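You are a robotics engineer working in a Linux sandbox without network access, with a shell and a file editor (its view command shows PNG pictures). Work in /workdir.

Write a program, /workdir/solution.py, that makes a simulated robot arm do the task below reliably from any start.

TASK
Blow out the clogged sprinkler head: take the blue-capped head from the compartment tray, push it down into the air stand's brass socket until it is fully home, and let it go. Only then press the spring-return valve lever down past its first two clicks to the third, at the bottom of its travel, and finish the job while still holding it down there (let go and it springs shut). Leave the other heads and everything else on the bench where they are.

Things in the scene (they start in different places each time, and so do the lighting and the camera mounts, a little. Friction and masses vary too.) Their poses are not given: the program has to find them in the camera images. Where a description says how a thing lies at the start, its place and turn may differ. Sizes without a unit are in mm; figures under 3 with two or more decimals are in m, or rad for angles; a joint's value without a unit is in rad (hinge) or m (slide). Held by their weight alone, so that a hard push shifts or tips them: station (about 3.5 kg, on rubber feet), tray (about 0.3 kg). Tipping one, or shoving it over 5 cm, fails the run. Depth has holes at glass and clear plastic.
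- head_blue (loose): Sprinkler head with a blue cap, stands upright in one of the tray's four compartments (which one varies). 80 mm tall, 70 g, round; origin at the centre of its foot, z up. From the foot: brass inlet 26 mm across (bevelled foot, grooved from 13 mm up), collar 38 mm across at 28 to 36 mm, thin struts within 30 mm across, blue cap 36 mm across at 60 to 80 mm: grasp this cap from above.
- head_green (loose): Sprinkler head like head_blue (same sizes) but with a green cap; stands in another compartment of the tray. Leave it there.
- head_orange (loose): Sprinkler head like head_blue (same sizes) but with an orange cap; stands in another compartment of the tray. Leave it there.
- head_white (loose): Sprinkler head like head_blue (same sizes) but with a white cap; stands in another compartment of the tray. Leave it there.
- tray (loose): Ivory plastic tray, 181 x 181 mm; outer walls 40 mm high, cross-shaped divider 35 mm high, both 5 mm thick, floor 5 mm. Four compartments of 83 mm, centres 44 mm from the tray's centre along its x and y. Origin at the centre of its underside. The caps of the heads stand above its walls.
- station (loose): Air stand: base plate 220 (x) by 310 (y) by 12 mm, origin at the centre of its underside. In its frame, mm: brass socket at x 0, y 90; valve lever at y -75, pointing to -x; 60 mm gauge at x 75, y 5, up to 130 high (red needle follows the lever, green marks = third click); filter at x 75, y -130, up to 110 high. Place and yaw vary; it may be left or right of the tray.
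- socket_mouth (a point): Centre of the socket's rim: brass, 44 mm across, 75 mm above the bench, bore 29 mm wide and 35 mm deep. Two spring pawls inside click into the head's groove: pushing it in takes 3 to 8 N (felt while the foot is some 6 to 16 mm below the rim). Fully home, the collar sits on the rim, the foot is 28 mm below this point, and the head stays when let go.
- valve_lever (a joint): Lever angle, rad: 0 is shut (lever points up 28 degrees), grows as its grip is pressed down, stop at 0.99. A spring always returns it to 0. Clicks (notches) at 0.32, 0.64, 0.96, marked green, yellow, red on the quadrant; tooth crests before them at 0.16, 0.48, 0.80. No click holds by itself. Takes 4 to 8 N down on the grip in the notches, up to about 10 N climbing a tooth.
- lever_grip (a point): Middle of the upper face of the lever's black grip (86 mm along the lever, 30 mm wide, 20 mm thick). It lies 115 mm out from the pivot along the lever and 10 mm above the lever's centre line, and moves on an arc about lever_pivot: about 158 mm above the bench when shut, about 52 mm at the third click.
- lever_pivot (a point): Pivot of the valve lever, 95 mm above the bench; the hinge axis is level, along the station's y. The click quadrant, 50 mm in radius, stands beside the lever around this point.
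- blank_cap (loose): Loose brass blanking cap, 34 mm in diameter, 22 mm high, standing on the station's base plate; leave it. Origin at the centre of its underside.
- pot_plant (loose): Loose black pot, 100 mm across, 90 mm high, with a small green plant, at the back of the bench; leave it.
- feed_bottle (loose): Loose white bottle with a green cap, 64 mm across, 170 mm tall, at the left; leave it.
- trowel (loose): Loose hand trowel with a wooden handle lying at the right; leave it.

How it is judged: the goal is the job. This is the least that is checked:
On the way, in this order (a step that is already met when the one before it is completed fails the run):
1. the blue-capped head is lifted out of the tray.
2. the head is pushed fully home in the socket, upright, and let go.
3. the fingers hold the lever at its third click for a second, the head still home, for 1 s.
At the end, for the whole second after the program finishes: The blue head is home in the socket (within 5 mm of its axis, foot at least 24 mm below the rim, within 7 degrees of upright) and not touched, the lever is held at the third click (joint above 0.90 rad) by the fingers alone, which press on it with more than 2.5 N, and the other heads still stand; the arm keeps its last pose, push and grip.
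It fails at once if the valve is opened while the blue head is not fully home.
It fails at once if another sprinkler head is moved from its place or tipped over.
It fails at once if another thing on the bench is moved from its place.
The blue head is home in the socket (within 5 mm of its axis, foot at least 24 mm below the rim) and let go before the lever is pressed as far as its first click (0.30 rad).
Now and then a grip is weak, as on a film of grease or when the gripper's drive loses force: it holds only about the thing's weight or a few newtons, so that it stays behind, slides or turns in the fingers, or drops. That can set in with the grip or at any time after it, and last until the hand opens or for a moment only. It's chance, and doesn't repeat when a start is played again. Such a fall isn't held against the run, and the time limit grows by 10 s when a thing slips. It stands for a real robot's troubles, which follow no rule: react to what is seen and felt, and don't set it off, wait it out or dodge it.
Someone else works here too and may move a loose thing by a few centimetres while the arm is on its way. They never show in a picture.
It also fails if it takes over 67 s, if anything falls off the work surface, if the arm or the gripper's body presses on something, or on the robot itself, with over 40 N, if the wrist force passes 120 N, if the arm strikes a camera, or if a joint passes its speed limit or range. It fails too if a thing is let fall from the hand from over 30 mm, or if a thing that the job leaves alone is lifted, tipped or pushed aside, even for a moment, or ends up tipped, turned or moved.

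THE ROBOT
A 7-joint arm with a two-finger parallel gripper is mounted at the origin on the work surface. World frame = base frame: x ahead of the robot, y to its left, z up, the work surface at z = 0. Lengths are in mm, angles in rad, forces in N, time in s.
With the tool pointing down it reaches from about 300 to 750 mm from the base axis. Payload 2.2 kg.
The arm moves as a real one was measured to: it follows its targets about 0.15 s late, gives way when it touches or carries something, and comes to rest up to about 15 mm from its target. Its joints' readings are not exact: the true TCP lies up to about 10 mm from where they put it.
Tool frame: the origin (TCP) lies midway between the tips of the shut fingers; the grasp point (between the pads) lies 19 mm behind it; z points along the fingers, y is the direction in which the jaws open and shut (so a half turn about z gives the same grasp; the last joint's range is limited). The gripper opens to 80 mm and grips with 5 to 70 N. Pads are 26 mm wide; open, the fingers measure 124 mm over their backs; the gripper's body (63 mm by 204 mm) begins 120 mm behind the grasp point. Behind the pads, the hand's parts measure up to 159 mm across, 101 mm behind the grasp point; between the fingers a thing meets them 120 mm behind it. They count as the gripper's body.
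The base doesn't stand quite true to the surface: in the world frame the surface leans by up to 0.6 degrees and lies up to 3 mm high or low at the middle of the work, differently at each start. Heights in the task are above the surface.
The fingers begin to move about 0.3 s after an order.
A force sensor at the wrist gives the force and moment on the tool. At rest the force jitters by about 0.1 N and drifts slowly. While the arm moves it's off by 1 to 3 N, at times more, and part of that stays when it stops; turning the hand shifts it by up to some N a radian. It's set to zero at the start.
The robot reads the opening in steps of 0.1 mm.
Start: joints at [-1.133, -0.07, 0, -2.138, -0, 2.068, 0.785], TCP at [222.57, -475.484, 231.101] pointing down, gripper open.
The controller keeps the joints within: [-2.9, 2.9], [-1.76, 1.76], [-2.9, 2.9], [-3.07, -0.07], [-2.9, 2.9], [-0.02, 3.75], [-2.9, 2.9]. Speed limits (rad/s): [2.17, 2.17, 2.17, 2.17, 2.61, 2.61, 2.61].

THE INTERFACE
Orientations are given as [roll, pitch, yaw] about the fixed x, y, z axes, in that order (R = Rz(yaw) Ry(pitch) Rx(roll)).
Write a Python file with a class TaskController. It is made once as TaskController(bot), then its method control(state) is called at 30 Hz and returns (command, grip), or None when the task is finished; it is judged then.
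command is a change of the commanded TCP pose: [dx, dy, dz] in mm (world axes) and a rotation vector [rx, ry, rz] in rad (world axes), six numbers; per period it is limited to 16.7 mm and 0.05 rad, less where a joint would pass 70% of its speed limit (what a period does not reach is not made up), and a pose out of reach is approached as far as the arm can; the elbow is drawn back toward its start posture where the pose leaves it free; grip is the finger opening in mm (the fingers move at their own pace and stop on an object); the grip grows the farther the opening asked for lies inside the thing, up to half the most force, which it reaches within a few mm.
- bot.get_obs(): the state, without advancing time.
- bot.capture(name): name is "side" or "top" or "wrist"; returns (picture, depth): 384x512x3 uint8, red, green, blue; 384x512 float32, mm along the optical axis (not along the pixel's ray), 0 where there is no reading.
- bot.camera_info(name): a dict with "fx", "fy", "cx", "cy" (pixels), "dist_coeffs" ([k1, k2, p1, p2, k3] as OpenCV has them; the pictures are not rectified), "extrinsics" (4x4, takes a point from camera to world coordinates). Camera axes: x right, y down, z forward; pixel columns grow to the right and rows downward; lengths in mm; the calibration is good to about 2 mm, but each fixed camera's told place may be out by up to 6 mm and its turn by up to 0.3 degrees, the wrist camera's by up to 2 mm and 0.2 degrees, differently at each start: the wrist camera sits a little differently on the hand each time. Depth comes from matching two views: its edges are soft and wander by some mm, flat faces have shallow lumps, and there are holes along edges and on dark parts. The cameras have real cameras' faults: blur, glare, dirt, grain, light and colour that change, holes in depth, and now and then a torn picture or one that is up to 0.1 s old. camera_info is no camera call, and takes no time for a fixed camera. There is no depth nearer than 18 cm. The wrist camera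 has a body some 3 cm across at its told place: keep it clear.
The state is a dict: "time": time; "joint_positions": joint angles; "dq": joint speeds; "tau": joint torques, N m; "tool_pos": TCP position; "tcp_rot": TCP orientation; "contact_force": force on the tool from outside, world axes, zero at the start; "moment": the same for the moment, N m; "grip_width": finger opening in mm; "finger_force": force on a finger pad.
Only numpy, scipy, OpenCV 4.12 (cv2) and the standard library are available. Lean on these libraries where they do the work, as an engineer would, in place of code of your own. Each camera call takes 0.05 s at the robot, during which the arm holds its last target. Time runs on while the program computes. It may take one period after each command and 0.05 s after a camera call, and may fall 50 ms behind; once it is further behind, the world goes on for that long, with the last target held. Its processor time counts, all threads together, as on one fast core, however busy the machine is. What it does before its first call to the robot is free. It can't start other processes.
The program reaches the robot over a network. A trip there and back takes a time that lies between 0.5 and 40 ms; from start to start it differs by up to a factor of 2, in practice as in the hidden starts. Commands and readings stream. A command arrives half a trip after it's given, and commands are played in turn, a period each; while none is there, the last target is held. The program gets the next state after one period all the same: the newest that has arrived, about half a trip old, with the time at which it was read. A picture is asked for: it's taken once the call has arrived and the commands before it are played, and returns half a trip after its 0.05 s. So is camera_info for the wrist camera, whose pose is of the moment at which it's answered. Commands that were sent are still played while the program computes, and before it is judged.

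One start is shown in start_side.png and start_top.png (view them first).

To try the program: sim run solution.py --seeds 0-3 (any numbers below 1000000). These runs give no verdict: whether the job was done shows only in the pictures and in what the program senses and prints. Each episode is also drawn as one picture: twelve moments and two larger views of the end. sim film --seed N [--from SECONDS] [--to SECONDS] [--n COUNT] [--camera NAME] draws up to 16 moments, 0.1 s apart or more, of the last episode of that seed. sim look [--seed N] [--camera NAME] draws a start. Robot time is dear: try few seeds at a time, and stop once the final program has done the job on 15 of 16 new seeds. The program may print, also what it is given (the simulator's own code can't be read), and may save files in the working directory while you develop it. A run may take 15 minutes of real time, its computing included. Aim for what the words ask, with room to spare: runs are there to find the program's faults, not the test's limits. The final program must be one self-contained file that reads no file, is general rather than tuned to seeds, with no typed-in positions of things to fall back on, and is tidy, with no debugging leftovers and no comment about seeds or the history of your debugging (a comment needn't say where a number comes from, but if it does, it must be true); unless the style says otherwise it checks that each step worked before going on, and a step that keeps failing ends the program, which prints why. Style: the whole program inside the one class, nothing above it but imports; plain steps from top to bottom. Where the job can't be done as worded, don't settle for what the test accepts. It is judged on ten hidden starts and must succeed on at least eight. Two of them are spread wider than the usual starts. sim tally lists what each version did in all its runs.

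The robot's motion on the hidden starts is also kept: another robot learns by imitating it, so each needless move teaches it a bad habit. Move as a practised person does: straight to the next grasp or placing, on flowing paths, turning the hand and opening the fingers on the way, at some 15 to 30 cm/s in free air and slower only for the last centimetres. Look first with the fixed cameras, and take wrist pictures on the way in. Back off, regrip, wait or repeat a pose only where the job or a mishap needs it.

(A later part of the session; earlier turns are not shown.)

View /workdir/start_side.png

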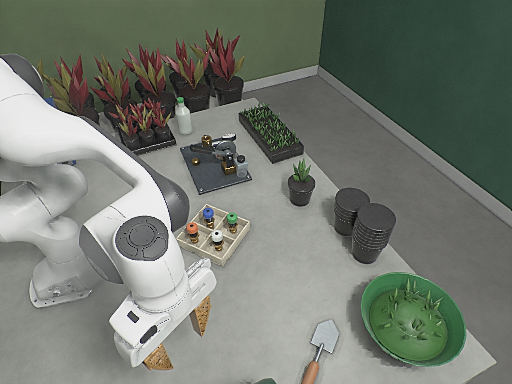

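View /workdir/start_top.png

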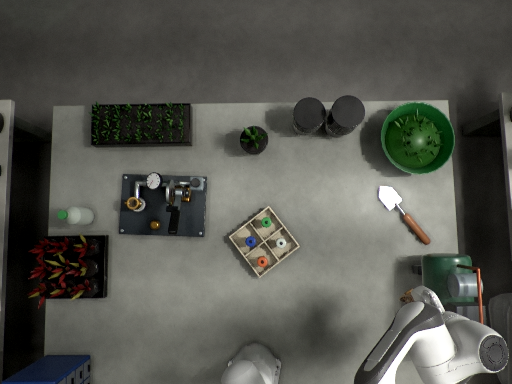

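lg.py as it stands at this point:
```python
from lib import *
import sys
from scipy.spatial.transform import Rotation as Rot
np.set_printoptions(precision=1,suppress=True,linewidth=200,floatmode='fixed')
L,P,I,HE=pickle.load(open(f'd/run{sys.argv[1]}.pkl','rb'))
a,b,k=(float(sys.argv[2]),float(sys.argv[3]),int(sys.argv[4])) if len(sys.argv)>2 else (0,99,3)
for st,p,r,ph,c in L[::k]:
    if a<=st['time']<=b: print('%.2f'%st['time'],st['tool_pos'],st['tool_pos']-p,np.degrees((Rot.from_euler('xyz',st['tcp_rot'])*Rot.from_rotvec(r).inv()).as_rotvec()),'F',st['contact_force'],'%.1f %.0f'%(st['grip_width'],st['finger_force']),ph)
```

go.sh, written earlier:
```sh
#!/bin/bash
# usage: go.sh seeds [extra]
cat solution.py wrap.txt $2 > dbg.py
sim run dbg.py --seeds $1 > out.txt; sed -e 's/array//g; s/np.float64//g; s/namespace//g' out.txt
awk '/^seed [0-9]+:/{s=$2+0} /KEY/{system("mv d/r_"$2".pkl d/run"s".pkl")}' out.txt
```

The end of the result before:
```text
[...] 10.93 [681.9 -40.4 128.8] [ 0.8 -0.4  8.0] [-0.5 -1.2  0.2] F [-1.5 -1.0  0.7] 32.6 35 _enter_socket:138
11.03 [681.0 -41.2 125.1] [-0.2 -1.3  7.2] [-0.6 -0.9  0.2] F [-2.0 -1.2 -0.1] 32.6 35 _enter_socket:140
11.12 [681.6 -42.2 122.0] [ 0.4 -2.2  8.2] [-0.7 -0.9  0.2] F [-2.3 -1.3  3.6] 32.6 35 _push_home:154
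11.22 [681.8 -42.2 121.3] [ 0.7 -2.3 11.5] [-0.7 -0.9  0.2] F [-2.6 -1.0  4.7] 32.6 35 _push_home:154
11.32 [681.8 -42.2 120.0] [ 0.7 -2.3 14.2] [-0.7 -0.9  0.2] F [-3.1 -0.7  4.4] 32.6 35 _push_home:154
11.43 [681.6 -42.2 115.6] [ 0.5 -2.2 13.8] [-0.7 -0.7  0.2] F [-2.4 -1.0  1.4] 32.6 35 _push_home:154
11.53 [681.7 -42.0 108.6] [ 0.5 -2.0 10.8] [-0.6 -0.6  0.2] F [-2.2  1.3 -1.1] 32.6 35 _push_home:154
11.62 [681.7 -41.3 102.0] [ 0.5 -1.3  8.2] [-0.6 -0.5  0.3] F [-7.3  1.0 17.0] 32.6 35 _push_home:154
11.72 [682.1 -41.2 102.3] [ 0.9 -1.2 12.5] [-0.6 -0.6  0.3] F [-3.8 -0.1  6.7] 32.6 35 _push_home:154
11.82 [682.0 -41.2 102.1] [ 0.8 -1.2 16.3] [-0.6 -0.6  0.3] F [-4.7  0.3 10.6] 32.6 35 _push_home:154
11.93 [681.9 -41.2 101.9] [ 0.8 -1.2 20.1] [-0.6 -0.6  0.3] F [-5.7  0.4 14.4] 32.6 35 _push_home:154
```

```bash
cd /workdir; sed -i 's/v.pose,v.plane/(s.pos,s.rot.as_rotvec()),v.plane/' wrap.txt; ./go.sh 0; grep -q KEY out.txt && ./go.sh 2 && python3 lg.py 0 3.3 11.5 4
```

```text
seed 0: stopped at 0.11 s: the program stopped with an error, or used up its computing time (0.11 s, 0.05 s of it while the program computed)
  peaks (forces smoothed over 0.04 s; joint_speed as a share of its limit): {'wrist_N': 0.04, 'joint_speed': 0.0}
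  printed:
    Traceback (most recent call last):
      File "/workdir/dbg.py", line 742, in control
        r=_Base.control(s,st)
      File "/workdir/dbg.py", line 57, in control
        return next(self.steps), self.opening
               ~~~~^^^^^^^^^^^^
      File "/workdir/dbg.py", line 67, in _job
        self._survey()
        ~~~~~~~~~~~~^^
      File "/workdir/dbg.py", line 90, in _survey
        self.head = self._find_head(view)
                    ~~~~~~~~~~~~~~~^^^^^^
      File "/workdir/dbg.py", line 758, in g
        r=f(s,*a,**k);print('%.2f'%s.time,n,extra(s,r));return r
                                            ~~~~~^^^^^
      File "/workdir/dbg.py", line 760, in <lambda>
        _tr('_find_head',lambda s,r:r and [np.round(x,2) for x in vars(r).values()])
                                           ~~~~~~~~^^^^^
    numpy._core._exceptions._UFuncOutputCastingError: Cannot cast ufunc 'multiply' output from dtype('float64') to dtype('bool') with casting rule 'same_kind'
1 run
```

```bash
cd /workdir; sed -i 's/\[np.round(x,2) for x in vars(r).values()\]/(r.cap,round(float(r.height),1),bool(r.upright))/' wrap.txt; ./go.sh 0; grep -q KEY out.txt && ./go.sh 2 && python3 lg.py 0 3.3 11.5 4
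```

```text
seed 0: ran (17.44 s, 0.16 s of it while the program computed)
  peaks (forces smoothed over 0.04 s; joint_speed as a share of its limit): {'wrist_N': 19.33, 'joint_speed': 0.33}
  printed:
    0.11 _find_head (([442.9 , 254.78,  80.19]), 72.4, True)
    0.11 _find_stand (True, 4.7, (([675.19, -31.86,  80.05]), -12))
    3.57 _find_head (([445.21, 249.27,  82.42]), 75.4, True)
    3.82 _find_head (([444.61, 249.9 ,  82.59]), 75.4, True)
    4.01 _find_head (([444.17, 250.39,  81.8 ]), 75.4, True)
    5.26 _measure_hold ((cap=([ -0.46,  -0.14, -25.25]), turn=(0.014852191645832692)), ([ -1.86,   1.33, -24.1 ]))
    7.28 _update_hold (([ -0.46,  -0.16, -25.06]), 0.9, 0.92, '0.007 -0.1')
    7.28 _update_socket (True, ([678.24, -39.71,  82.07]), ([ 678.17, -208.38,  102.07]))
    7.86 _update_hold (([ -0.46,  -0.16, -25.06]), 0.9, 0.94, '0.004 -0.1')
    7.86 _update_socket (True, ([679.18, -40.79,  81.95]), ([ 679.11, -209.46,  101.95]))
    8.18 _update_hold (([ -0.46,  -0.16, -25.06]), 0.9, 0.95, '0.004 -0.1')
    8.18 _update_socket (True, ([678.88, -40.88,  82.01]), ([ 678.81, -209.55,  102.01]))
    10.20 _update_hold (([ -0.46,  -0.32, -27.23]), 0.9, 0.93, '0.004 -0.1')
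    11.28 _find_head (([678.01, -40.62, 124.79]), 117.8, True)
    12.64 _update_lever (True, ([ 677.68, -209.2 ,  100.49]), ([ 567.12, -185.7 ,   55.44]))
    Done: the head is home and the lever is held at its stop.
    KEY 471.48 [ 562.75 -183.01   46.58] [-10.21   4.18  15.48]
seed 0 drawn, picture: /workdir/pics/film_20_0.png
1 run
seed 2: ran (17.5 s, 0.15 s of it while the program computed)
  peaks (forces smoothed over 0.04 s; joint_speed as a share of its limit): {'wrist_N': 20.9, 'joint_speed': 0.33}
  printed:
    0.11 _find_head (([545.81, 240.22,  79.03]), 72.7, True)
    0.11 _find_stand (True, 5.1, (([ 545.44, -177.13,   77.75]), -12))
    3.59 _find_head (([546.22, 237.75,  79.07]), 75.2, True)
    3.81 _find_head (([545.65, 238.19,  79.17]), 75.0, True)
    4.03 _find_head (([545.91, 238.9 ,  78.52]), 75.0, True)
    5.25 _measure_hold ((cap=([ -2.11,  -0.33, -25.66]), turn=(0.0071856789071936475)), ([ -2.94,   0.52, -24.56]))
    7.50 _update_hold (([ -2.11,  -0.13, -25.09]), 0.4, 0.9, '0.004 -0.6')
    7.50 _update_socket (True, ([ 541.18, -177.74,   77.27]), ([ 541.11, -346.41,   97.27]))
    8.09 _update_hold (([ -2.11,  -0.13, -25.09]), 0.4, 0.91, '0.004 -0.6')
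    8.09 _update_socket (True, ([ 541.61, -179.65,   76.72]), ([ 541.54, -348.32,   96.72]))
    8.51 _update_hold (([ -2.11,  -0.13, -25.09]), 0.4, 0.91, '0.004 -0.6')
    8.51 _update_socket (True, ([ 541.32, -179.31,   76.92]), ([ 541.25, -347.98,   96.92]))
    10.19 _update_hold (([ -2.11,  -0.13, -25.09]), 0.4, 0.91, '0.004 -0.6')
    11.28 _find_head (([ 540.54, -178.33,  120.96]), 117.3, True)
    12.70 _update_lever (True, ([ 544.31, -350.78,   95.51]), ([ 433.75, -327.28,   50.46]))
    Done: the head is home and the lever is held at its stop.
    KEY 461.73 [ 432.36 -326.04   46.24] [-7.54  4.83 17.28]
seed 2 drawn, picture: /workdir/pics/film_21_2.png
1 run
3.42 [424.5 200.0 200.2] [-11.3 -31.3  31.6] [ 0.5 -0.1  0.1] F [-2.1 -0.5  0.7] 58.0 0 _pick_head:112
3.60 [434.1 228.7 170.0] [ -7.7 -19.3  29.5] [0.4 0.2 0.1] F [-1.3  0.2 -0.5] 58.0 0 _pick_head:112
3.73 [439.3 242.8 148.8] [-5.7 -6.9 29.2] [0.4 0.6 0.1] F [-0.8  0.2  0.1] 58.0 0 _pick_head:114/_glance:502
3.92 [444.4 249.6 121.8] [-0.3 -0.3 17.0] [ 0.5  0.9 -0.0] F [-0.7  0.3 -1.2] 58.0 0 _pick_head:114/_glance:502
4.11 [447.0 250.5 104.8] [ 2.7  0.2 12.7] [ 0.6  1.2 -0.1] F [-0.5 -0.4 -0.1] 58.0 0 _pick_head:123
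4.24 [446.9 252.3  98.1] [ 2.7  1.9 16.6] [ 0.5  1.1 -0.1] F [-0.6 -0.2  1.0] 58.0 0 _pick_head:123
4.38 [445.2 251.1  87.5] [ 1.0  0.8 16.5] [ 0.4  0.8 -0.1] F [-1.6  0.5  0.3] 58.0 0 _pick_head:123
4.51 [444.0 249.4  75.3] [-0.2 -1.0 11.2] [ 0.3  0.6 -0.1] F [-0.9 -0.4 -0.5] 58.0 0 _pick_head:123
4.64 [444.5 250.2  66.3] [ 0.3 -0.2  5.3] [ 0.4  0.3 -0.1] F [-0.6 -0.2 -0.5] 58.0 0 _pick_head:126/_grip:132
4.78 [445.4 251.8  61.8] [1.2 1.4 1.7] [ 0.5  0.1 -0.1] F [-1.1 -0.3 -0.2] 58.0 0 _pick_head:126/_grip:132
4.91 [445.7 251.5  60.1] [1.5 1.1 0.2] [ 0.4 -0.1 -0.1] F [-0.7 -0.2  0.0] 58.0 0 _pick_head:126/_grip:132
5.04 [445.6 250.8  58.5] [ 1.5  0.4 -1.3] [ 0.4 -0.3 -0.1] F [-1.1 -0.5 -0.2] 48.8 0 _pick_head:126/_grip:132
5.17 [445.7 250.9  57.7] [ 1.5  0.5 -2.1] [ 0.3 -0.4  0.0] F [-1.2 -0.4 -0.0] 35.7 0 _pick_head:126/_grip:132
5.36 [446.0 251.2  57.7] [ 1.8  0.8 -9.9] [ 0.2 -0.6  0.1] F [-1.1 -0.0 -0.2] 31.4 36 _carry_head:147/_travel:459
5.49 [447.2 251.1  59.6] [  3.1   0.7 -28.2] [ 0.1 -0.8  0.2] F [-1.3 -0.5 -1.5] 32.0 21 _carry_head:147/_travel:459
5.62 [452.8 253.3  72.0] [  8.6   2.9 -44.5] [ 0.6 -2.1 -0.3] F [-0.9  0.2 -2.1] 32.0 21 _carry_head:147/_travel:459
5.76 [453.6 253.8  98.6] [  9.4   3.4 -40.9] [ 0.7 -2.9 -1.1] F [-0.3 -0.8 -1.2] 32.0 21 _carry_head:147/_travel:459
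5.89 [448.1 250.7 131.3] [ -0.9   6.2 -27.3] [ 0.3 -3.8 -1.3] F [-1.0 -1.0  1.0] 32.0 21 _carry_head:147/_travel:460
6.03 [443.7 244.7 156.1] [-17.4  15.1 -17.3] [-0.0 -4.0 -1.3] F [-2.3  1.0  0.8] 32.0 21 _carry_head:147/_travel:460
6.16 [451.6 231.9 171.0] [-27.3  24.0  -8.8] [-0.0 -3.9 -1.3] F [-2.3  0.6 -0.0] 32.0 21 _carry_head:147/_travel:460
6.29 [467.7 213.7 179.9] [-32.0  31.2   2.3] [ 0.1 -3.7 -1.3] F [-2.1 -0.7  0.6] 32.0 21 _carry_head:147/_travel:460
6.42 [485.8 192.5 181.0] [-35.1  35.8   4.5] [ 0.3 -3.3 -1.2] F [-2.2  0.2 -1.1] 32.0 21 _carry_head:147/_travel:460
6.56 [506.3 168.1 177.2] [-35.6  37.2   0.9] [ 0.4 -2.9 -1.2] F [-2.9 -1.3 -1.3] 32.0 21 _carry_head:147/_travel:460
6.69 [529.5 141.9 175.8] [-33.5  36.7  -0.4] [ 0.5 -2.6 -1.1] F [ 0.9 -0.0 -0.4] 32.0 21 _carry_head:147/_travel:460
6.83 [551.9 115.9 176.4] [-32.3  36.5   0.2] [ 0.5 -2.5 -1.0] F [ 0.1 -0.5 -0.5] 32.0 21 _carry_head:147/_travel:460
6.96 [572.3  90.8 176.4] [-33.0  37.2   0.2] [ 0.4 -2.3 -0.8] F [-1.5 -0.3 -0.3] 32.0 21 _carry_head:147/_travel:460
7.09 [592.7  65.2 176.2] [-33.3  37.0   0.1] [ 0.2 -2.2 -0.7] F [-1.6  0.5 -0.2] 32.0 21 _carry_head:147/_travel:460
7.22 [614.1  38.7 176.5] [-35.9  40.3   1.4] [-0.1 -2.1 -0.5] F [-0.8  0.1 -0.8] 32.0 21 _insert_head:158/_line_up:174
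7.41 [640.5   6.8 175.5] [-21.4  24.6   4.3] [-0.3 -1.8 -0.4] F [-1.3  0.4 -0.2] 32.0 21 _insert_head:158/_line_up:174
7.54 [654.9  -9.8 171.7] [-15.2  18.9   4.5] [-0.3 -1.6 -0.3] F [-0.5  0.2 -0.9] 32.0 21 _insert_head:158/_line_up:174
7.67 [665.8 -22.5 167.3] [-9.1 12.7  4.1] [-0.3 -1.3 -0.2] F [-1.4 -0.4 -1.0] 32.0 21 _insert_head:158/_line_up:174
7.81 [673.4 -31.3 163.8] [-4.9  8.5  7.4] [-0.3 -1.1 -0.1] F [-0.3 -0.2 -0.9] 32.0 21 _insert_head:158/_line_up:174
7.99 [678.2 -37.1 158.8] [-0.8  3.6  9.7] [-0.3 -0.9 -0.1] F [-1.2 -0.7 -0.3] 32.0 21 _insert_head:158/_line_up:174
8.12 [677.0 -38.3 152.1] [-2.1  2.8 12.2] [-0.2 -0.3  0.0] F [-1.3 -0.1 -0.3] 32.0 21 _insert_head:158/_enter_bore:185
8.32 [674.4 -39.3 142.0] [-4.6  1.7  7.5] [-0.2  0.5  0.0] F [-1.3 -0.3 -0.7] 32.0 21 _insert_head:158/_enter_bore:185
8.45 [675.0 -39.8 137.8] [-3.9  1.2  7.1] [-0.2  0.7  0.0] F [-1.4 -0.2 -0.3] 32.0 21 _insert_head:158/_enter_bore:185
8.58 [676.6 -40.3 133.3] [-2.3  0.8  3.9] [-0.2  0.8  0.0] F [-0.9 -0.0 -1.0] 32.0 21 _insert_head:158/_enter_bore:185
8.72 [678.5 -40.7 129.3] [-0.4  0.3  0.2] [-0.2  0.6  0.0] F [-0.8 -0.3 -0.6] 32.0 21 _insert_head:158/_enter_bore:185
8.85 [679.8 -40.9 128.5] [0.9 0.1 3.8] [-0.3  0.4  0.0] F [-1.2 -0.0 -0.7] 32.0 21 _insert_head:158/_enter_bore:188
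8.98 [680.4 -41.0 128.0] [1.4 0.0 7.9] [-0.3  0.4  0.0] F [-1.2 -0.3  0.0] 32.0 21 _insert_head:158/_enter_bore:188
9.12 [680.7 -41.2 124.1] [ 1.8 -0.2  8.7] [-0.3  0.4 -0.0] F [-1.3 -0.5 -0.3] 32.0 21 _insert_head:158/_enter_bore:188
9.25 [681.6 -41.6 118.9] [ 2.6 -0.5  8.7] [-0.3  0.4 -0.0] F [-0.9 -0.3  1.8] 32.0 21 _insert_head:159/_push_home:200
9.38 [682.8 -41.9 117.6] [ 3.8 -0.8 12.7] [-0.3  0.2 -0.0] F [-1.1 -0.1  4.8] 30.9 35 _insert_head:159/_push_home:200
9.52 [682.9 -41.9 116.1] [ 4.0 -0.8 16.5] [-0.3  0.2 -0.0] F [-1.4 -0.2  4.6] 30.9 35 _insert_head:159/_push_home:200
9.65 [682.0 -41.6 108.4] [ 3.0 -0.6 14.2] [-0.3  0.4 -0.0] F [-0.6 -0.7  2.2] 30.9 35 _insert_head:159/_push_home:200
9.78 [681.7 -40.8  97.7] [2.8 0.3 8.9] [-0.2  0.6  0.0] F [-6.0  0.7 15.7] 30.9 35 _insert_head:159/_push_home:200
9.92 [682.0 -40.9  97.8] [ 3.0  0.2 14.2] [-0.2  0.5  0.0] F [-3.0  0.2  7.4] 30.9 35 _insert_head:159/_push_home:200
10.05 [681.8 -40.8  97.5] [ 2.9  0.2 19.2] [-0.2  0.5 -0.0] F [-3.8  0.3 11.9] 30.9 35 _insert_head:159/_push_home:200
10.23 [681.7 -40.8  97.0] [ 2.4  0.2 21.8] [-0.1  0.5 -0.0] F [-5.3  0.3 18.8] 30.9 35 _release_head:206/_let_go:142
10.37 [681.7 -40.8  97.0] [ 0.8  0.1 13.7] [-0.1  0.5 -0.0] F [-5.4  0.2 19.0] 30.9 35 _release_head:206/_let_go:142
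10.50 [681.9 -40.7  97.4] [0.4 0.0 6.0] [-0.1  0.5 -0.0] F [-4.3  0.0 13.3] 30.9 35 _release_head:206/_let_go:142
10.63 [682.4 -40.6  96.7] [0.8 0.2 1.3] [-0.1  0.4 -0.0] F [-0.6 -0.6  0.4] 40.1 0 _release_head:206/_let_go:142
10.77 [682.9 -40.5  95.1] [ 1.2  0.2 -6.9] [-0.1  0.3 -0.0] F [-1.3 -0.2  0.3] 53.2 0 _release_head:210
10.90 [685.3 -40.7  97.6] [  3.7   0.1 -23.2] [-0.1  0.0 -0.0] F [-0.8 -0.4 -0.9] 57.7 0 _release_head:210
11.03 [692.4 -41.1 110.1] [ 10.7  -0.4 -33.4] [-0.2 -1.2 -0.0] F [-0.3 -0.9 -0.9] 58.0 0 _release_head:210
11.17 [694.0 -41.2 133.8] [ 12.3  -0.4 -31.8] [-0.2 -2.1 -0.0] F [-1.8  0.3 -0.7] 58.0 0 _release_head:210
11.35 [686.4 -40.4 169.1] [  7.6   4.5 -23.7] [ 0.0 -1.5 -0.0] F [-1.6 -0.5  1.4] 58.0 0 _press_lever:221/_travel:460
11.48 [683.2 -41.5 187.2] [ 13.3  16.4 -20.0] [ 0.1 -1.6 -0.1] F [-0.9  0.7 -0.5] 58.0 0 _press_lever:221/_travel:460
```

```bash
cd /workdir; ./go.sh 4-6 | grep -v drawn; ./go.sh 8-10 | grep -v drawn
```

```text
seed 4: ran (16.5 s, 0.17 s of it while the program computed)
  peaks (forces smoothed over 0.04 s; joint_speed as a share of its limit): {'wrist_N': 20.06, 'joint_speed': 0.3}
  printed:
    0.10 _find_head (([645.84, 157.04,  74.71]), 74.8, True)
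    0.10 _find_stand (True, 4.8, (([ 587.08, -109.11,   75.24]), -12))
    3.58 _find_head (([656.74, 151.19,  78.6 ]), 75.3, True)
    3.76 _find_head (([655.31, 150.07,  79.87]), 75.3, True)
    3.98 _find_head (([654.71, 150.21,  79.9 ]), 75.3, True)
    5.16 _measure_hold ((cap=([ -2.09,  -0.93, -24.86]), turn=(0.009881780712857433)), ([ -3.06,   0.82, -24.47]))
    6.74 _update_hold (([ -2.09,  -0.61, -25.04]), 0.6, 0.9, '0.005 -0.4')
    6.74 _update_socket (True, ([ 593.04, -115.9 ,   80.22]), ([ 592.97, -284.57,  100.22]))
    7.37 _update_hold (([ -2.09,  -0.61, -25.04]), 0.6, 0.84, '0.005 -0.4')
    7.37 _update_socket (True, ([ 592.91, -117.95,   80.16]), ([ 592.84, -286.62,  100.16]))
    7.68 _update_hold (([ -2.09,  -0.61, -25.04]), 0.6, 0.82, '0.001 0.6')
    7.68 _update_socket (True, ([ 592.98, -117.94,   80.56]), ([ 592.91, -286.62,  100.56]))
    9.37 _update_hold (([ -2.09,  -0.61, -25.04]), 0.6, 0.83, '0.001 0.6')
    10.45 _find_head (([ 593.16, -117.84,  123.34]), 117.5, True)
    11.83 _update_lever (True, ([ 595.54, -288.5 ,  101.17]), ([ 484.98, -265.  ,   56.12]))
    Done: the head is home and the lever is held at its stop.
    KEY 463.37 [ 480.04 -263.23   52.78] [-8.55  2.94 16.61]
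seed 5: ran (16.58 s, 0.18 s of it while the program computed)
  peaks (forces smoothed over 0.04 s; joint_speed as a share of its limit): {'wrist_N': 20.15, 'joint_speed': 0.34}
  printed:
    0.11 _find_head (([ 637.61, -195.71,   64.13]), 73.9, True)
    0.11 _find_stand (True, 4.4, (([612.4 , 211.63,  68.29]), -8))
    2.56 _find_head (([ 646.5 , -202.14,   75.44]), 75.0, True)
    2.74 _find_head (([ 645.  , -202.03,   76.65]), 74.9, True)
    2.92 _find_head (([ 644.79, -201.61,   76.71]), 74.9, True)
    4.11 _measure_hold ((cap=([ -1.29,  -0.28, -24.49]), turn=(0.016289702359984278)), ([ -2.63,  -1.41, -24.26]))
    6.22 _update_hold (([ -1.29,  -0.17, -25.47]), 0.9, 0.95, '0.006 -0.1')
    6.22 _update_socket (True, ([620.17, 203.42,  79.57]), ([631.86,  35.15,  99.57]))
    7.08 _update_hold (([ -1.29,  -0.17, -25.47]), 0.9, 0.95, '0.006 -0.1')
    7.08 _update_socket (True, ([619.56, 205.6 ,  80.08]), ([631.26,  37.33, 100.08]))
    7.37 _update_hold (([ -1.29,  -0.17, -25.47]), 0.9, 0.95, '0.006 -0.1')
    7.37 _update_socket (True, ([619.4 , 206.05,  79.61]), ([631.09,  37.78,  99.61]))
    9.12 _update_hold (([ -1.29,   0.07, -28.66]), 0.9, 0.94, '0.006 -0.1')
    10.23 _find_head (([618.68, 206.22, 123.  ]), 117.1, True)
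    11.55 _update_lever (True, ([638.63,  33.78,  98.96]), ([526.7 ,  49.51,  53.9 ]))
    Done: the head is home and the lever is held at its stop.
    KEY 464.87 [523.34  51.46  45.74] [-10.02   0.94  15.49]
seed 6: ran (16.66 s, 0.18 s of it while the program computed)
  peaks (forces smoothed over 0.04 s; joint_speed as a share of its limit): {'wrist_N': 21.56, 'joint_speed': 0.33}
  printed:
    0.10 _find_head (([454.59, 257.06,  75.77]), 74.2, True)
    0.10 _find_stand (True, 4.9, (([452.37, -49.48,  76.81]), -4))
    3.69 _find_head (([465.2 , 255.66,  83.27]), 75.2, True)
    3.88 _find_head (([464.24, 255.01,  83.18]), 75.2, True)
    4.09 _find_head (([464.07, 255.67,  83.11]), 75.1, True)
    5.28 _measure_hold ((cap=([ -1.41,   0.45, -24.53]), turn=(0.014275385690565731)), ([ -2.4 ,   0.78, -24.23]))
    6.87 _update_hold (([ -1.41,   0.38, -24.19]), 0.8, 0.86, '0.003 -0.2')
    6.87 _update_socket (True, ([458.6 , -49.19,  82.8 ]), ([ 482.  , -216.23,  102.8 ]))
    7.52 _update_hold (([ -1.41,   0.38, -24.19]), 0.8, 0.89, '0.000 0.8')
    7.52 _update_socket (True, ([458.49, -51.18,  82.58]), ([ 481.9 , -218.22,  102.58]))
    7.80 _update_hold (([ -1.41,   0.38, -24.19]), 0.8, 0.89, '0.000 0.8')
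    7.80 _update_socket (True, ([458.29, -50.99,  82.61]), ([ 481.7 , -218.03,  102.61]))
    9.38 _update_hold (([ -1.41,  -0.1 , -24.19]), 0.8, 0.87, '0.000 0.8')
    10.51 _find_head (([458.07, -51.65, 125.09]), 117.5, True)
    11.89 _update_lever (True, ([ 486.25, -221.07,  102.52]), ([ 373.5 , -213.19,   57.47]))
    Done: the head is home and the lever is held at its stop.
    KEY 501.09 [ 370.35 -212.78   52.85] [-9.96  2.01 17.92]
3 run
seed 8: ran (15.98 s, 0.18 s of it while the program computed)
  peaks (forces smoothed over 0.04 s; joint_speed as a share of its limit): {'wrist_N': 20.61, 'joint_speed': 0.27}
  printed:
    0.11 _find_head (([493.81, 124.97,  76.39]), 73.0, True)
    0.11 _find_stand (True, 5.0, (([ 476.34, -133.51,   78.99]), 8))
    3.19 _find_head (([502.09, 126.91,  79.38]), 74.9, True)
    3.41 _find_head (([501.68, 127.46,  79.16]), 74.8, True)
    3.66 _find_head (([501.41, 127.84,  79.07]), 74.8, True)
    4.88 _measure_hold ((cap=([ -0.38,  -0.96, -23.7 ]), turn=(0.011415979858000223)), ([ -1.93,  -0.24, -23.76]))
    6.22 _update_hold (([ -0.38,  -1.01, -23.12]), 0.7, 0.93, '0.005 -0.3')
    6.22 _update_socket (True, ([ 481.44, -128.83,   79.53]), ([ 539.06, -287.36,   99.53]))
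    6.85 _update_hold (([ -0.38,  -1.01, -23.12]), 0.7, 0.92, '0.005 -0.3')
    6.85 _update_socket (True, ([ 481.56, -130.66,   79.49]), ([ 539.18, -289.19,   99.49]))
    7.17 _update_hold (([ -0.38,  -1.01, -23.12]), 0.7, 0.92, '0.002 0.7')
    7.17 _update_socket (True, ([ 481.54, -130.88,   79.55]), ([ 539.16, -289.4 ,   99.55]))
    8.82 _update_hold (([ -0.38,  -1.09, -24.24]), 0.7, 0.91, '0.002 0.7')
    9.90 _find_head (([ 481.23, -131.4 ,  122.  ]), 117.1, True)
    11.25 _update_lever (True, ([ 541.88, -290.63,  100.32]), ([ 429.96, -306.36,   55.27]))
    Done: the head is home and the lever is held at its stop.
    KEY 488.86 [ 425.2  -306.67   48.58] [-10.2   -0.71  15.85]
seed 9: ran (17.51 s, 0.17 s of it while the program computed)
  peaks (forces smoothed over 0.04 s; joint_speed as a share of its limit): {'wrist_N': 19.31, 'joint_speed': 0.4}
  printed:
    0.12 _find_head (([ 571.32, -282.96,   72.29]), 71.3, True)
    0.12 _find_stand (True, 4.9, (([610.7 , 401.38,  73.13]), 8))
    2.11 _find_head (([ 568.92, -292.07,   80.26]), 75.0, True)
    2.29 _find_head (([ 567.9 , -292.03,   80.11]), 74.9, True)
    2.48 _find_head (([ 566.96, -291.64,   80.03]), 74.9, True)
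    3.63 _measure_hold ((cap=([  0.66,   0.27, -24.13]), turn=(0.007460794532275922)), ([ -1.77,  -1.91, -23.86]))
    6.92 _update_hold (([  0.66,   0.46, -23.16]), 0.4, 0.82, '0.005 -0.6')
    6.92 _update_socket (True, ([611.71, 391.17,  77.97]), ([669.34, 232.65,  97.97]))
    7.90 _update_hold (([  0.66,  -0.03, -23.16]), 0.4, 0.86, '0.005 -0.6')
    7.90 _update_socket (True, ([610.6 , 393.31,  77.95]), ([668.22, 234.79,  97.95]))
    8.05 _update_hold (([  0.66,  -0.03, -23.16]), 0.4, 0.86, '0.005 -0.6')
    8.05 _update_socket (True, ([610.56, 393.38,  78.18]), ([668.18, 234.86,  98.18]))
    10.34 _update_hold (([  0.66,   0.37, -24.3 ]), 0.4, 0.86, '0.005 -0.6')
    11.43 _find_head (([608.81, 393.14, 120.66]), 117.2, True)
    12.74 _update_lever (True, ([671.73, 234.29,  98.52]), ([559.8 , 218.56,  53.46]))
    Done: the head is home and the lever is held at its stop.
    KEY 473.23 [552.42 218.18  46.69] [-10.28  -0.05  14.99]
seed 10: ran (16.32 s, 0.18 s of it while the program computed)
  peaks (forces smoothed over 0.04 s; joint_speed as a share of its limit): {'wrist_N': 20.99, 'joint_speed': 0.3}
  printed:
    0.12 _find_head (([599.34, 136.56,  71.  ]), 72.4, True)
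    0.12 _find_stand (True, 4.5, (([ 517.41, -170.79,   71.2 ]), -8))
    3.39 _find_head (([605.87, 131.29,  79.98]), 75.0, True)
    3.58 _find_head (([605.35, 131.32,  79.87]), 74.9, True)
    3.76 _find_head (([604.8 , 131.59,  79.89]), 74.9, True)
    4.95 _measure_hold ((cap=([ -2.27,  -2.27, -24.66]), turn=(0.008535958665301628)), ([ -3.24,  -0.2 , -24.48]))
    6.70 _update_hold (([ -2.27,  -2.05, -24.71]), 0.5, 0.94, '0.004 -0.5')
    6.70 _update_socket (True, ([ 526.77, -175.85,   79.62]), ([ 538.46, -344.12,   99.62]))
    7.32 _update_hold (([ -2.27,  -2.05, -24.71]), 0.5, 0.95, '0.004 -0.5')
    7.32 _update_socket (True, ([ 526.17, -177.49,   79.44]), ([ 537.86, -345.75,   99.44]))
    7.60 _update_hold (([ -2.27,  -2.05, -24.71]), 0.5, 0.95, '0.001 0.5')
    7.60 _update_socket (True, ([ 526.23, -177.74,   79.46]), ([ 537.92, -346.  ,   99.46]))
    9.22 _update_hold (([ -2.27,  -2.05, -24.71]), 0.5, 0.95, '0.001 0.5')
    10.31 _find_head (([ 525.62, -177.77,  121.79]), 117.2, True)
    11.72 _update_lever (True, ([ 534.62, -345.56,   99.52]), ([ 422.69, -329.83,   54.46]))
    Done: the head is home and the lever is held at its stop.
    KEY 499.88 [ 419.32 -328.73   50.34] [-7.73  3.82 17.25]
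3 run
```

View /workdir/pics/film_27_9.png

```bash
cd /workdir; ls pics; python3 lg.py 9 6.8 16 4
```

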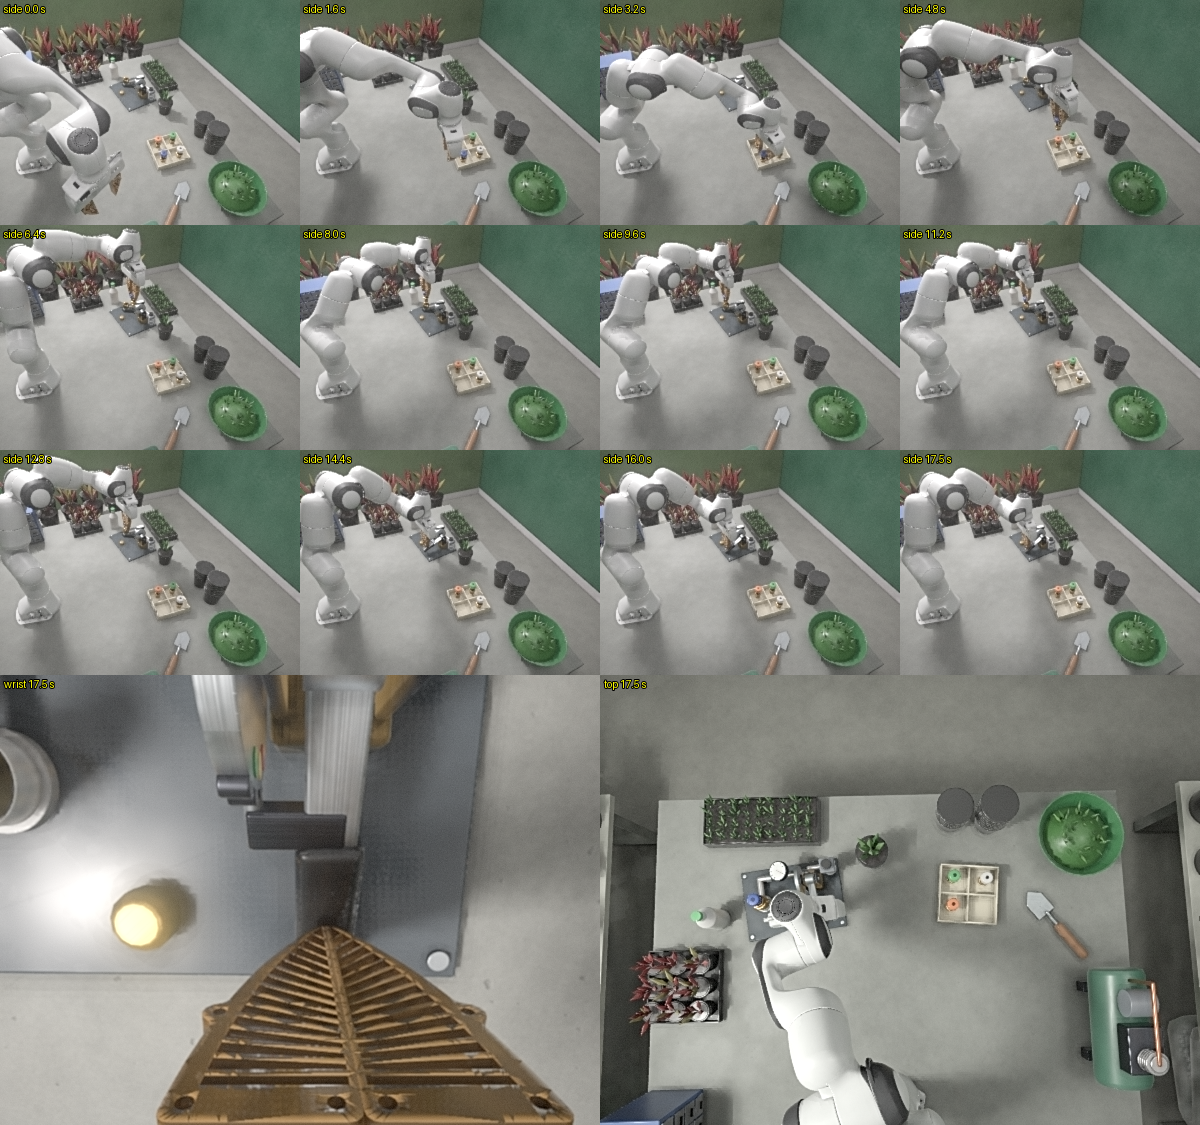

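```text
film_11_7.png
film_15_0.png
film_15_1.png
film_15_2.png
film_15_3.png
film_20_0.png
film_21_2.png
film_24_4.png
film_24_5.png
film_24_6.png
film_27_10.png
film_27_8.png
film_27_9.png
film_9_7.png
6.83 [600.9 292.4 257.1] [ -6.2 -52.4   0.3] [-0.3 -0.9  0.1] F [-0.1  0.7 -0.8] 32.6 35 _carry_head:149/_glance:502
7.02 [604.6 335.7 255.9] [ -4.6 -40.0   6.1] [-0.3 -0.6  0.1] F [-0.4  0.9 -0.9] 32.6 35 _insert_head:158/_line_up:174
7.15 [607.2 362.1 253.3] [ -3.3 -29.3  17.5] [-0.4 -0.5  0.1] F [ 0.3 -0.2 -0.4] 32.6 35 _insert_head:158/_line_up:174
7.28 [610.0 383.3 241.8] [ -1.0 -12.0  23.3] [-0.6 -0.3 -0.0] F [-0.3  0.4 -0.5] 32.6 35 _insert_head:158/_line_up:174
7.42 [611.3 392.2 222.4] [ 0.5 -0.4 22.4] [-1.1  0.4 -0.1] F [-0.4  1.2 -1.0] 32.6 35 _insert_head:158/_line_up:174
7.55 [611.5 388.9 206.0] [ 0.7 -2.8 24.5] [-2.0  1.2 -0.3] F [-0.7  0.2 -1.6] 32.6 35 _insert_head:158/_line_up:174
7.68 [614.8 389.2 194.0] [ 4.0 -2.4 30.9] [-2.2  1.0 -0.4] F [-0.2 -0.3  0.3] 32.6 35 _insert_head:158/_line_up:174
7.82 [615.0 392.8 173.9] [ 4.2  1.3 27.5] [-2.2  0.7 -0.1] F [ 0.4  1.1 -1.2] 32.6 35 _insert_head:158/_line_up:176/_glance:502
8.00 [613.8 392.0 145.5] [ 4.0 -1.1 10.8] [-2.4  0.4  0.0] F [-0.4  0.7 -2.7] 32.6 35 _insert_head:158/_enter_bore:185
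8.18 [615.1 391.8 138.1] [ 5.3 -1.4  8.2] [-2.2 -0.0 -0.0] F [ 0.1 -0.2 -0.8] 32.6 35 _insert_head:158/_enter_bore:185
8.32 [613.7 395.2 133.4] [3.9 2.0 5.7] [-1.9 -0.2  0.0] F [-0.2  0.4 -0.1] 32.6 35 _insert_head:158/_enter_bore:185
8.45 [612.3 396.5 126.4] [ 2.6  3.3 -0.8] [-1.8 -0.3  0.1] F [-0.5  0.5 -2.1] 32.6 35 _insert_head:158/_enter_bore:185
8.58 [613.2 395.3 124.3] [ 3.5  2.0 -2.8] [-1.6 -0.5 -0.2] F [-0.6  0.4 -1.4] 32.6 35 _insert_head:158/_enter_bore:185
8.72 [613.2 394.3 127.5] [3.5 1.0 0.5] [-1.4 -0.6 -0.5] F [-0.1  0.6 -0.6] 32.6 35 _insert_head:158/_enter_bore:185
8.85 [611.0 394.6 129.3] [1.2 1.4 4.3] [-1.2 -0.7 -0.6] F [-0.1  0.3 -0.6] 32.6 35 _insert_head:158/_enter_bore:188
8.98 [609.4 394.3 127.1] [-0.3  1.1  6.7] [-1.2 -0.8 -0.7] F [-0.1  0.5 -1.1] 32.6 35 _insert_head:158/_enter_bore:188
9.12 [609.3 392.7 122.6] [-0.4 -0.5  6.9] [-1.3 -0.8 -0.8] F [-0.6 -0.0 -0.9] 32.6 35 _insert_head:158/_enter_bore:188
9.25 [608.8 392.3 118.8] [-1.0 -1.0  8.1] [-1.2 -0.9 -1.0] F [-0.5  0.2 -0.3] 32.6 35 _insert_head:159/_push_home:200
9.38 [608.4 393.6 116.9] [-1.3  0.4 11.5] [-1.1 -1.0 -1.0] F [-0.6  0.5  3.7] 32.6 35 _insert_head:159/_push_home:200
9.52 [608.9 393.7 116.3] [-0.9  0.4 16.3] [-1.1 -1.1 -1.0] F [-0.9  0.3  6.0] 32.6 35 _insert_head:159/_push_home:200
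9.65 [608.6 393.2 112.4] [-1.1 -0.0 17.7] [-1.1 -1.2 -1.1] F [-0.2  0.8  2.4] 32.6 35 _insert_head:159/_push_home:200
9.78 [607.5 393.0 102.7] [-2.3 -0.3 13.3] [-1.1 -1.1 -1.2] F [-0.4 -0.1 -0.2] 32.6 35 _insert_head:159/_push_home:200
9.92 [608.1 392.9  96.1] [-1.6 -0.3 12.1] [-1.1 -1.1 -1.3] F [-0.0 -0.0  1.0] 32.6 35 _insert_head:159/_push_home:200
10.05 [608.2 392.8  95.9] [-1.5 -0.4 17.1] [-1.1 -1.1 -1.4] F [-1.3 -0.2  7.5] 32.6 35 _insert_head:159/_push_home:200
10.18 [608.5 392.9  95.6] [-1.3 -0.3 22.2] [-1.1 -1.2 -1.4] F [-1.6 -0.5 12.1] 32.6 35 _insert_head:159/_push_home:200
10.38 [609.2 393.4  95.3] [-0.4  0.1 24.9] [-1.0 -1.4 -1.5] F [-2.4 -1.4 18.5] 32.6 35 _release_head:206/_let_go:142
10.51 [609.5 393.5  95.3] [ 0.2  0.3 16.4] [-1.0 -1.4 -1.6] F [-2.7 -1.3 19.0] 32.6 35 _release_head:206/_let_go:142
10.64 [609.6 393.6  95.6] [0.5 0.4 7.4] [-1.0 -1.4 -1.6] F [-1.4 -0.9 12.1] 32.6 35 _release_head:206/_let_go:142
10.78 [608.4 392.8  93.5] [-0.7 -0.5  0.5] [-1.1 -1.3 -1.7] F [-0.8 -0.1 -0.5] 42.0 0 _release_head:206/_let_go:142
10.91 [607.9 392.8  92.9] [-1.2 -0.4 -7.3] [-1.2 -1.2 -1.7] F [0.1 0.2 0.1] 54.7 0 _release_head:210
11.04 [609.1 393.7  95.8] [  0.0   0.4 -23.7] [-1.0 -1.4 -1.7] F [-0.7  0.5 -1.8] 57.8 0 _release_head:210
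11.18 [615.2 397.0 111.0] [  6.1   3.7 -31.2] [-0.2 -2.5 -1.7] F [ 0.2  0.5 -0.5] 58.0 0 _release_head:210
11.31 [616.1 397.4 135.5] [  7.0   4.1 -28.4] [ 0.2 -2.9 -1.6] F [ 0.1  0.1 -0.1] 58.0 0 _release_head:210
11.49 [610.0 393.9 166.2] [  2.1   5.6 -24.0] [ 0.1 -2.4 -1.3] F [-0.5 -0.5  1.5] 58.0 0 _press_lever:221/_travel:460
11.62 [608.9 391.2 183.4] [  4.7  18.1 -20.4] [-0.0 -2.4 -1.2] F [-1.4  0.0 -0.9] 58.0 0 _press_lever:221/_travel:460
11.76 [609.8 381.7 198.4] [ 11.2  32.1 -10.1] [-0.4 -2.5 -1.1] F [-0.0  1.3 -0.6] 56.8 0 _press_lever:221/_travel:460
11.89 [609.4 363.8 208.7] [18.1 44.4  4.7] [-0.8 -2.2 -1.0] F [0.7 1.5 1.7] 45.6 0 _press_lever:221/_travel:460
12.03 [598.9 332.9 207.0] [15.2 44.3  6.5] [-1.7 -0.8 -0.9] F [0.4 0.2 1.2] 32.4 0 _press_lever:221/_travel:460
12.16 [586.1 297.8 201.6] [ 8.3 34.0  2.3] [-2.2  0.5 -0.8] F [-1.2  0.0 -1.9] 19.0 0 _press_lever:221/_travel:460
12.29 [577.4 270.8 201.1] [ 4.1 25.4  2.0] [-1.9  0.6 -0.7] F [-0.3 -0.6  0.2] 5.7 0 _press_lever:221/_travel:460
12.43 [570.7 252.1 201.2] [ 0.4 19.2  2.2] [-1.5  0.3 -0.6] F [-0.9  0.2  0.6] 0.5 0 _press_lever:221/_travel:460
12.56 [566.7 237.3 198.9] [-1.8 11.9  4.7] [-1.3  0.0 -0.4] F [-0.4  0.1 -0.1] 0.5 0 _press_lever:222
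12.69 [565.4 227.0 195.4] [-2.2  6.5  9.8] [-1.0 -0.2 -0.3] F [-0.1 -0.2  0.2] 0.5 0 _press_lever:228/_hold_lever_down:244
12.88 [564.3 222.0 188.1] [-1.2  2.6 15.4] [-0.8 -0.4 -0.2] F [0.1 0.2 0.6] 0.5 0 _press_lever:228/_hold_lever_down:244
13.01 [561.8 220.5 178.9] [ 0.4  1.7 19.3] [-0.7 -0.5 -0.1] F [0.2 0.4 0.6] 0.5 0 _press_lever:228/_hold_lever_down:244
13.14 [558.3 219.2 167.3] [ 1.1  1.0 20.6] [-0.6 -0.6 -0.1] F [-1.7  0.4  6.6] 0.5 3 _press_lever:228/_hold_lever_down:244
13.28 [555.5 218.6 158.5] [ 1.7  0.9 24.7] [-0.4 -0.7 -0.2] F [-0.4  0.8  7.0] 0.5 3 _press_lever:228/_hold_lever_down:244
13.41 [550.3 217.8 146.4] [-1.3  0.4 25.5] [-0.3 -0.7 -0.2] F [-1.4  1.7  5.0] 0.5 2 _press_lever:228/_hold_lever_down:244
13.54 [545.9 217.3 132.7] [-4.9 -0.0 24.1] [-0.2 -0.7 -0.1] F [-1.3  2.1  5.3] 0.5 3 _press_lever:228/_hold_lever_down:244
13.68 [543.3 217.0 120.9] [-7.9 -0.4 24.2] [-0.2 -0.7 -0.1] F [-2.2  1.5  7.0] 0.5 4 _press_lever:228/_hold_lever_down:244
13.81 [542.1 216.7 110.8] [-10.7  -0.9  25.8] [-0.2 -0.6 -0.1] F [-2.7  1.8  7.0] 0.5 3 _press_lever:228/_hold_lever_down:244
13.94 [541.5 216.6  98.8] [-13.7  -1.3  25.1] [-0.2 -0.5 -0.1] F [-3.4  1.3  6.4] 0.5 3 _press_lever:228/_hold_lever_down:244
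14.07 [542.1 216.7  86.4] [-16.4  -1.7  23.5] [-0.3 -0.4 -0.1] F [-4.3  1.5  7.3] 0.5 4 _press_lever:228/_hold_lever_down:244
14.21 [543.3 216.8  76.5] [-17.4  -1.9  21.4] [-0.3 -0.4 -0.1] F [-4.9  1.1  8.7] 0.5 5 _press_lever:228/_hold_lever_down:244
14.34 [544.9 217.0  67.7] [-17.5  -2.0  18.0] [-0.2 -0.5 -0.0] F [-3.6  1.6  7.4] 0.5 4 _press_lever:228/_hold_lever_down:244
14.47 [546.9 217.2  60.4] [-17.4  -2.0  15.2] [-0.2 -0.7 -0.0] F [-4.0  1.7  6.4] 0.5 4 _press_lever:228/_hold_lever_down:244
14.61 [548.6 217.4  55.3] [-17.8  -2.1  14.2] [-0.2 -0.7 -0.0] F [-3.6  1.7  6.4] 0.5 4 _press_lever:228/_hold_lever_down:244
14.74 [550.0 217.6  51.9] [-18.6  -2.2  14.4] [-0.2 -0.6 -0.0] F [-4.9  1.6  7.3] 0.5 4 _press_lever:228/_hold_lever_down:244
14.88 [551.2 217.8  48.9] [-19.4  -2.3  14.6] [-0.3 -0.5 -0.0] F [-5.3  1.7  8.1] 0.5 4 _press_lever:228/_hold_lever_down:244
15.01 [552.4 218.2  46.7] [-19.7  -2.1  14.7] [-0.2 -0.4 -0.0] F [-9.9  0.2 14.7] 0.5 9 _press_lever:228/_hold_lever_down:244
15.14 [552.5 218.2  46.7] [-20.1  -2.2  15.4] [-0.2 -0.4 -0.0] F [-10.4   0.2  14.7] 0.5 9 _press_lever:228/_hold_lever_down:244
15.28 [552.4 218.2  46.7] [-20.2  -2.2  15.5] [-0.2 -0.4 -0.0] F [-10.4   0.2  14.9] 0.5 9 _press_lever:228/_hold_lever_down:244
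15.41 [552.4 218.2  46.7] [-20.2  -2.2  15.5] [-0.2 -0.4 -0.0] F [-10.3   0.1  15.0] 0.5 9 _press_lever:228/_hold_lever_down:244
15.54 [552.4 218.1  46.7] [-20.2  -2.2  15.5] [-0.2 -0.4 -0.1] F [-10.3   0.1  15.0] 0.5 9 _press_lever:228/_hold_lever_down:244
15.68 [552.4 218.2  46.7] [-20.2  -2.2  15.5] [-0.2 -0.4 -0.1] F [-10.3   0.3  14.9] 0.5 9 _press_lever:228/_hold_lever_down:244
15.81 [552.4 218.2  46.7] [-20.2  -2.2  15.5] [-0.2 -0.4 -0.1] F [-10.4  -0.1  14.9] 0.5 9 _press_lever:228/_hold_lever_down:244
15.94 [552.4 218.2  46.7] [-20.2  -2.2  15.5] [-0.1 -0.4 -0.1] F [-10.4  -0.0  15.0] 0.5 9 _press_lever:228/_hold_lever_down:244
```

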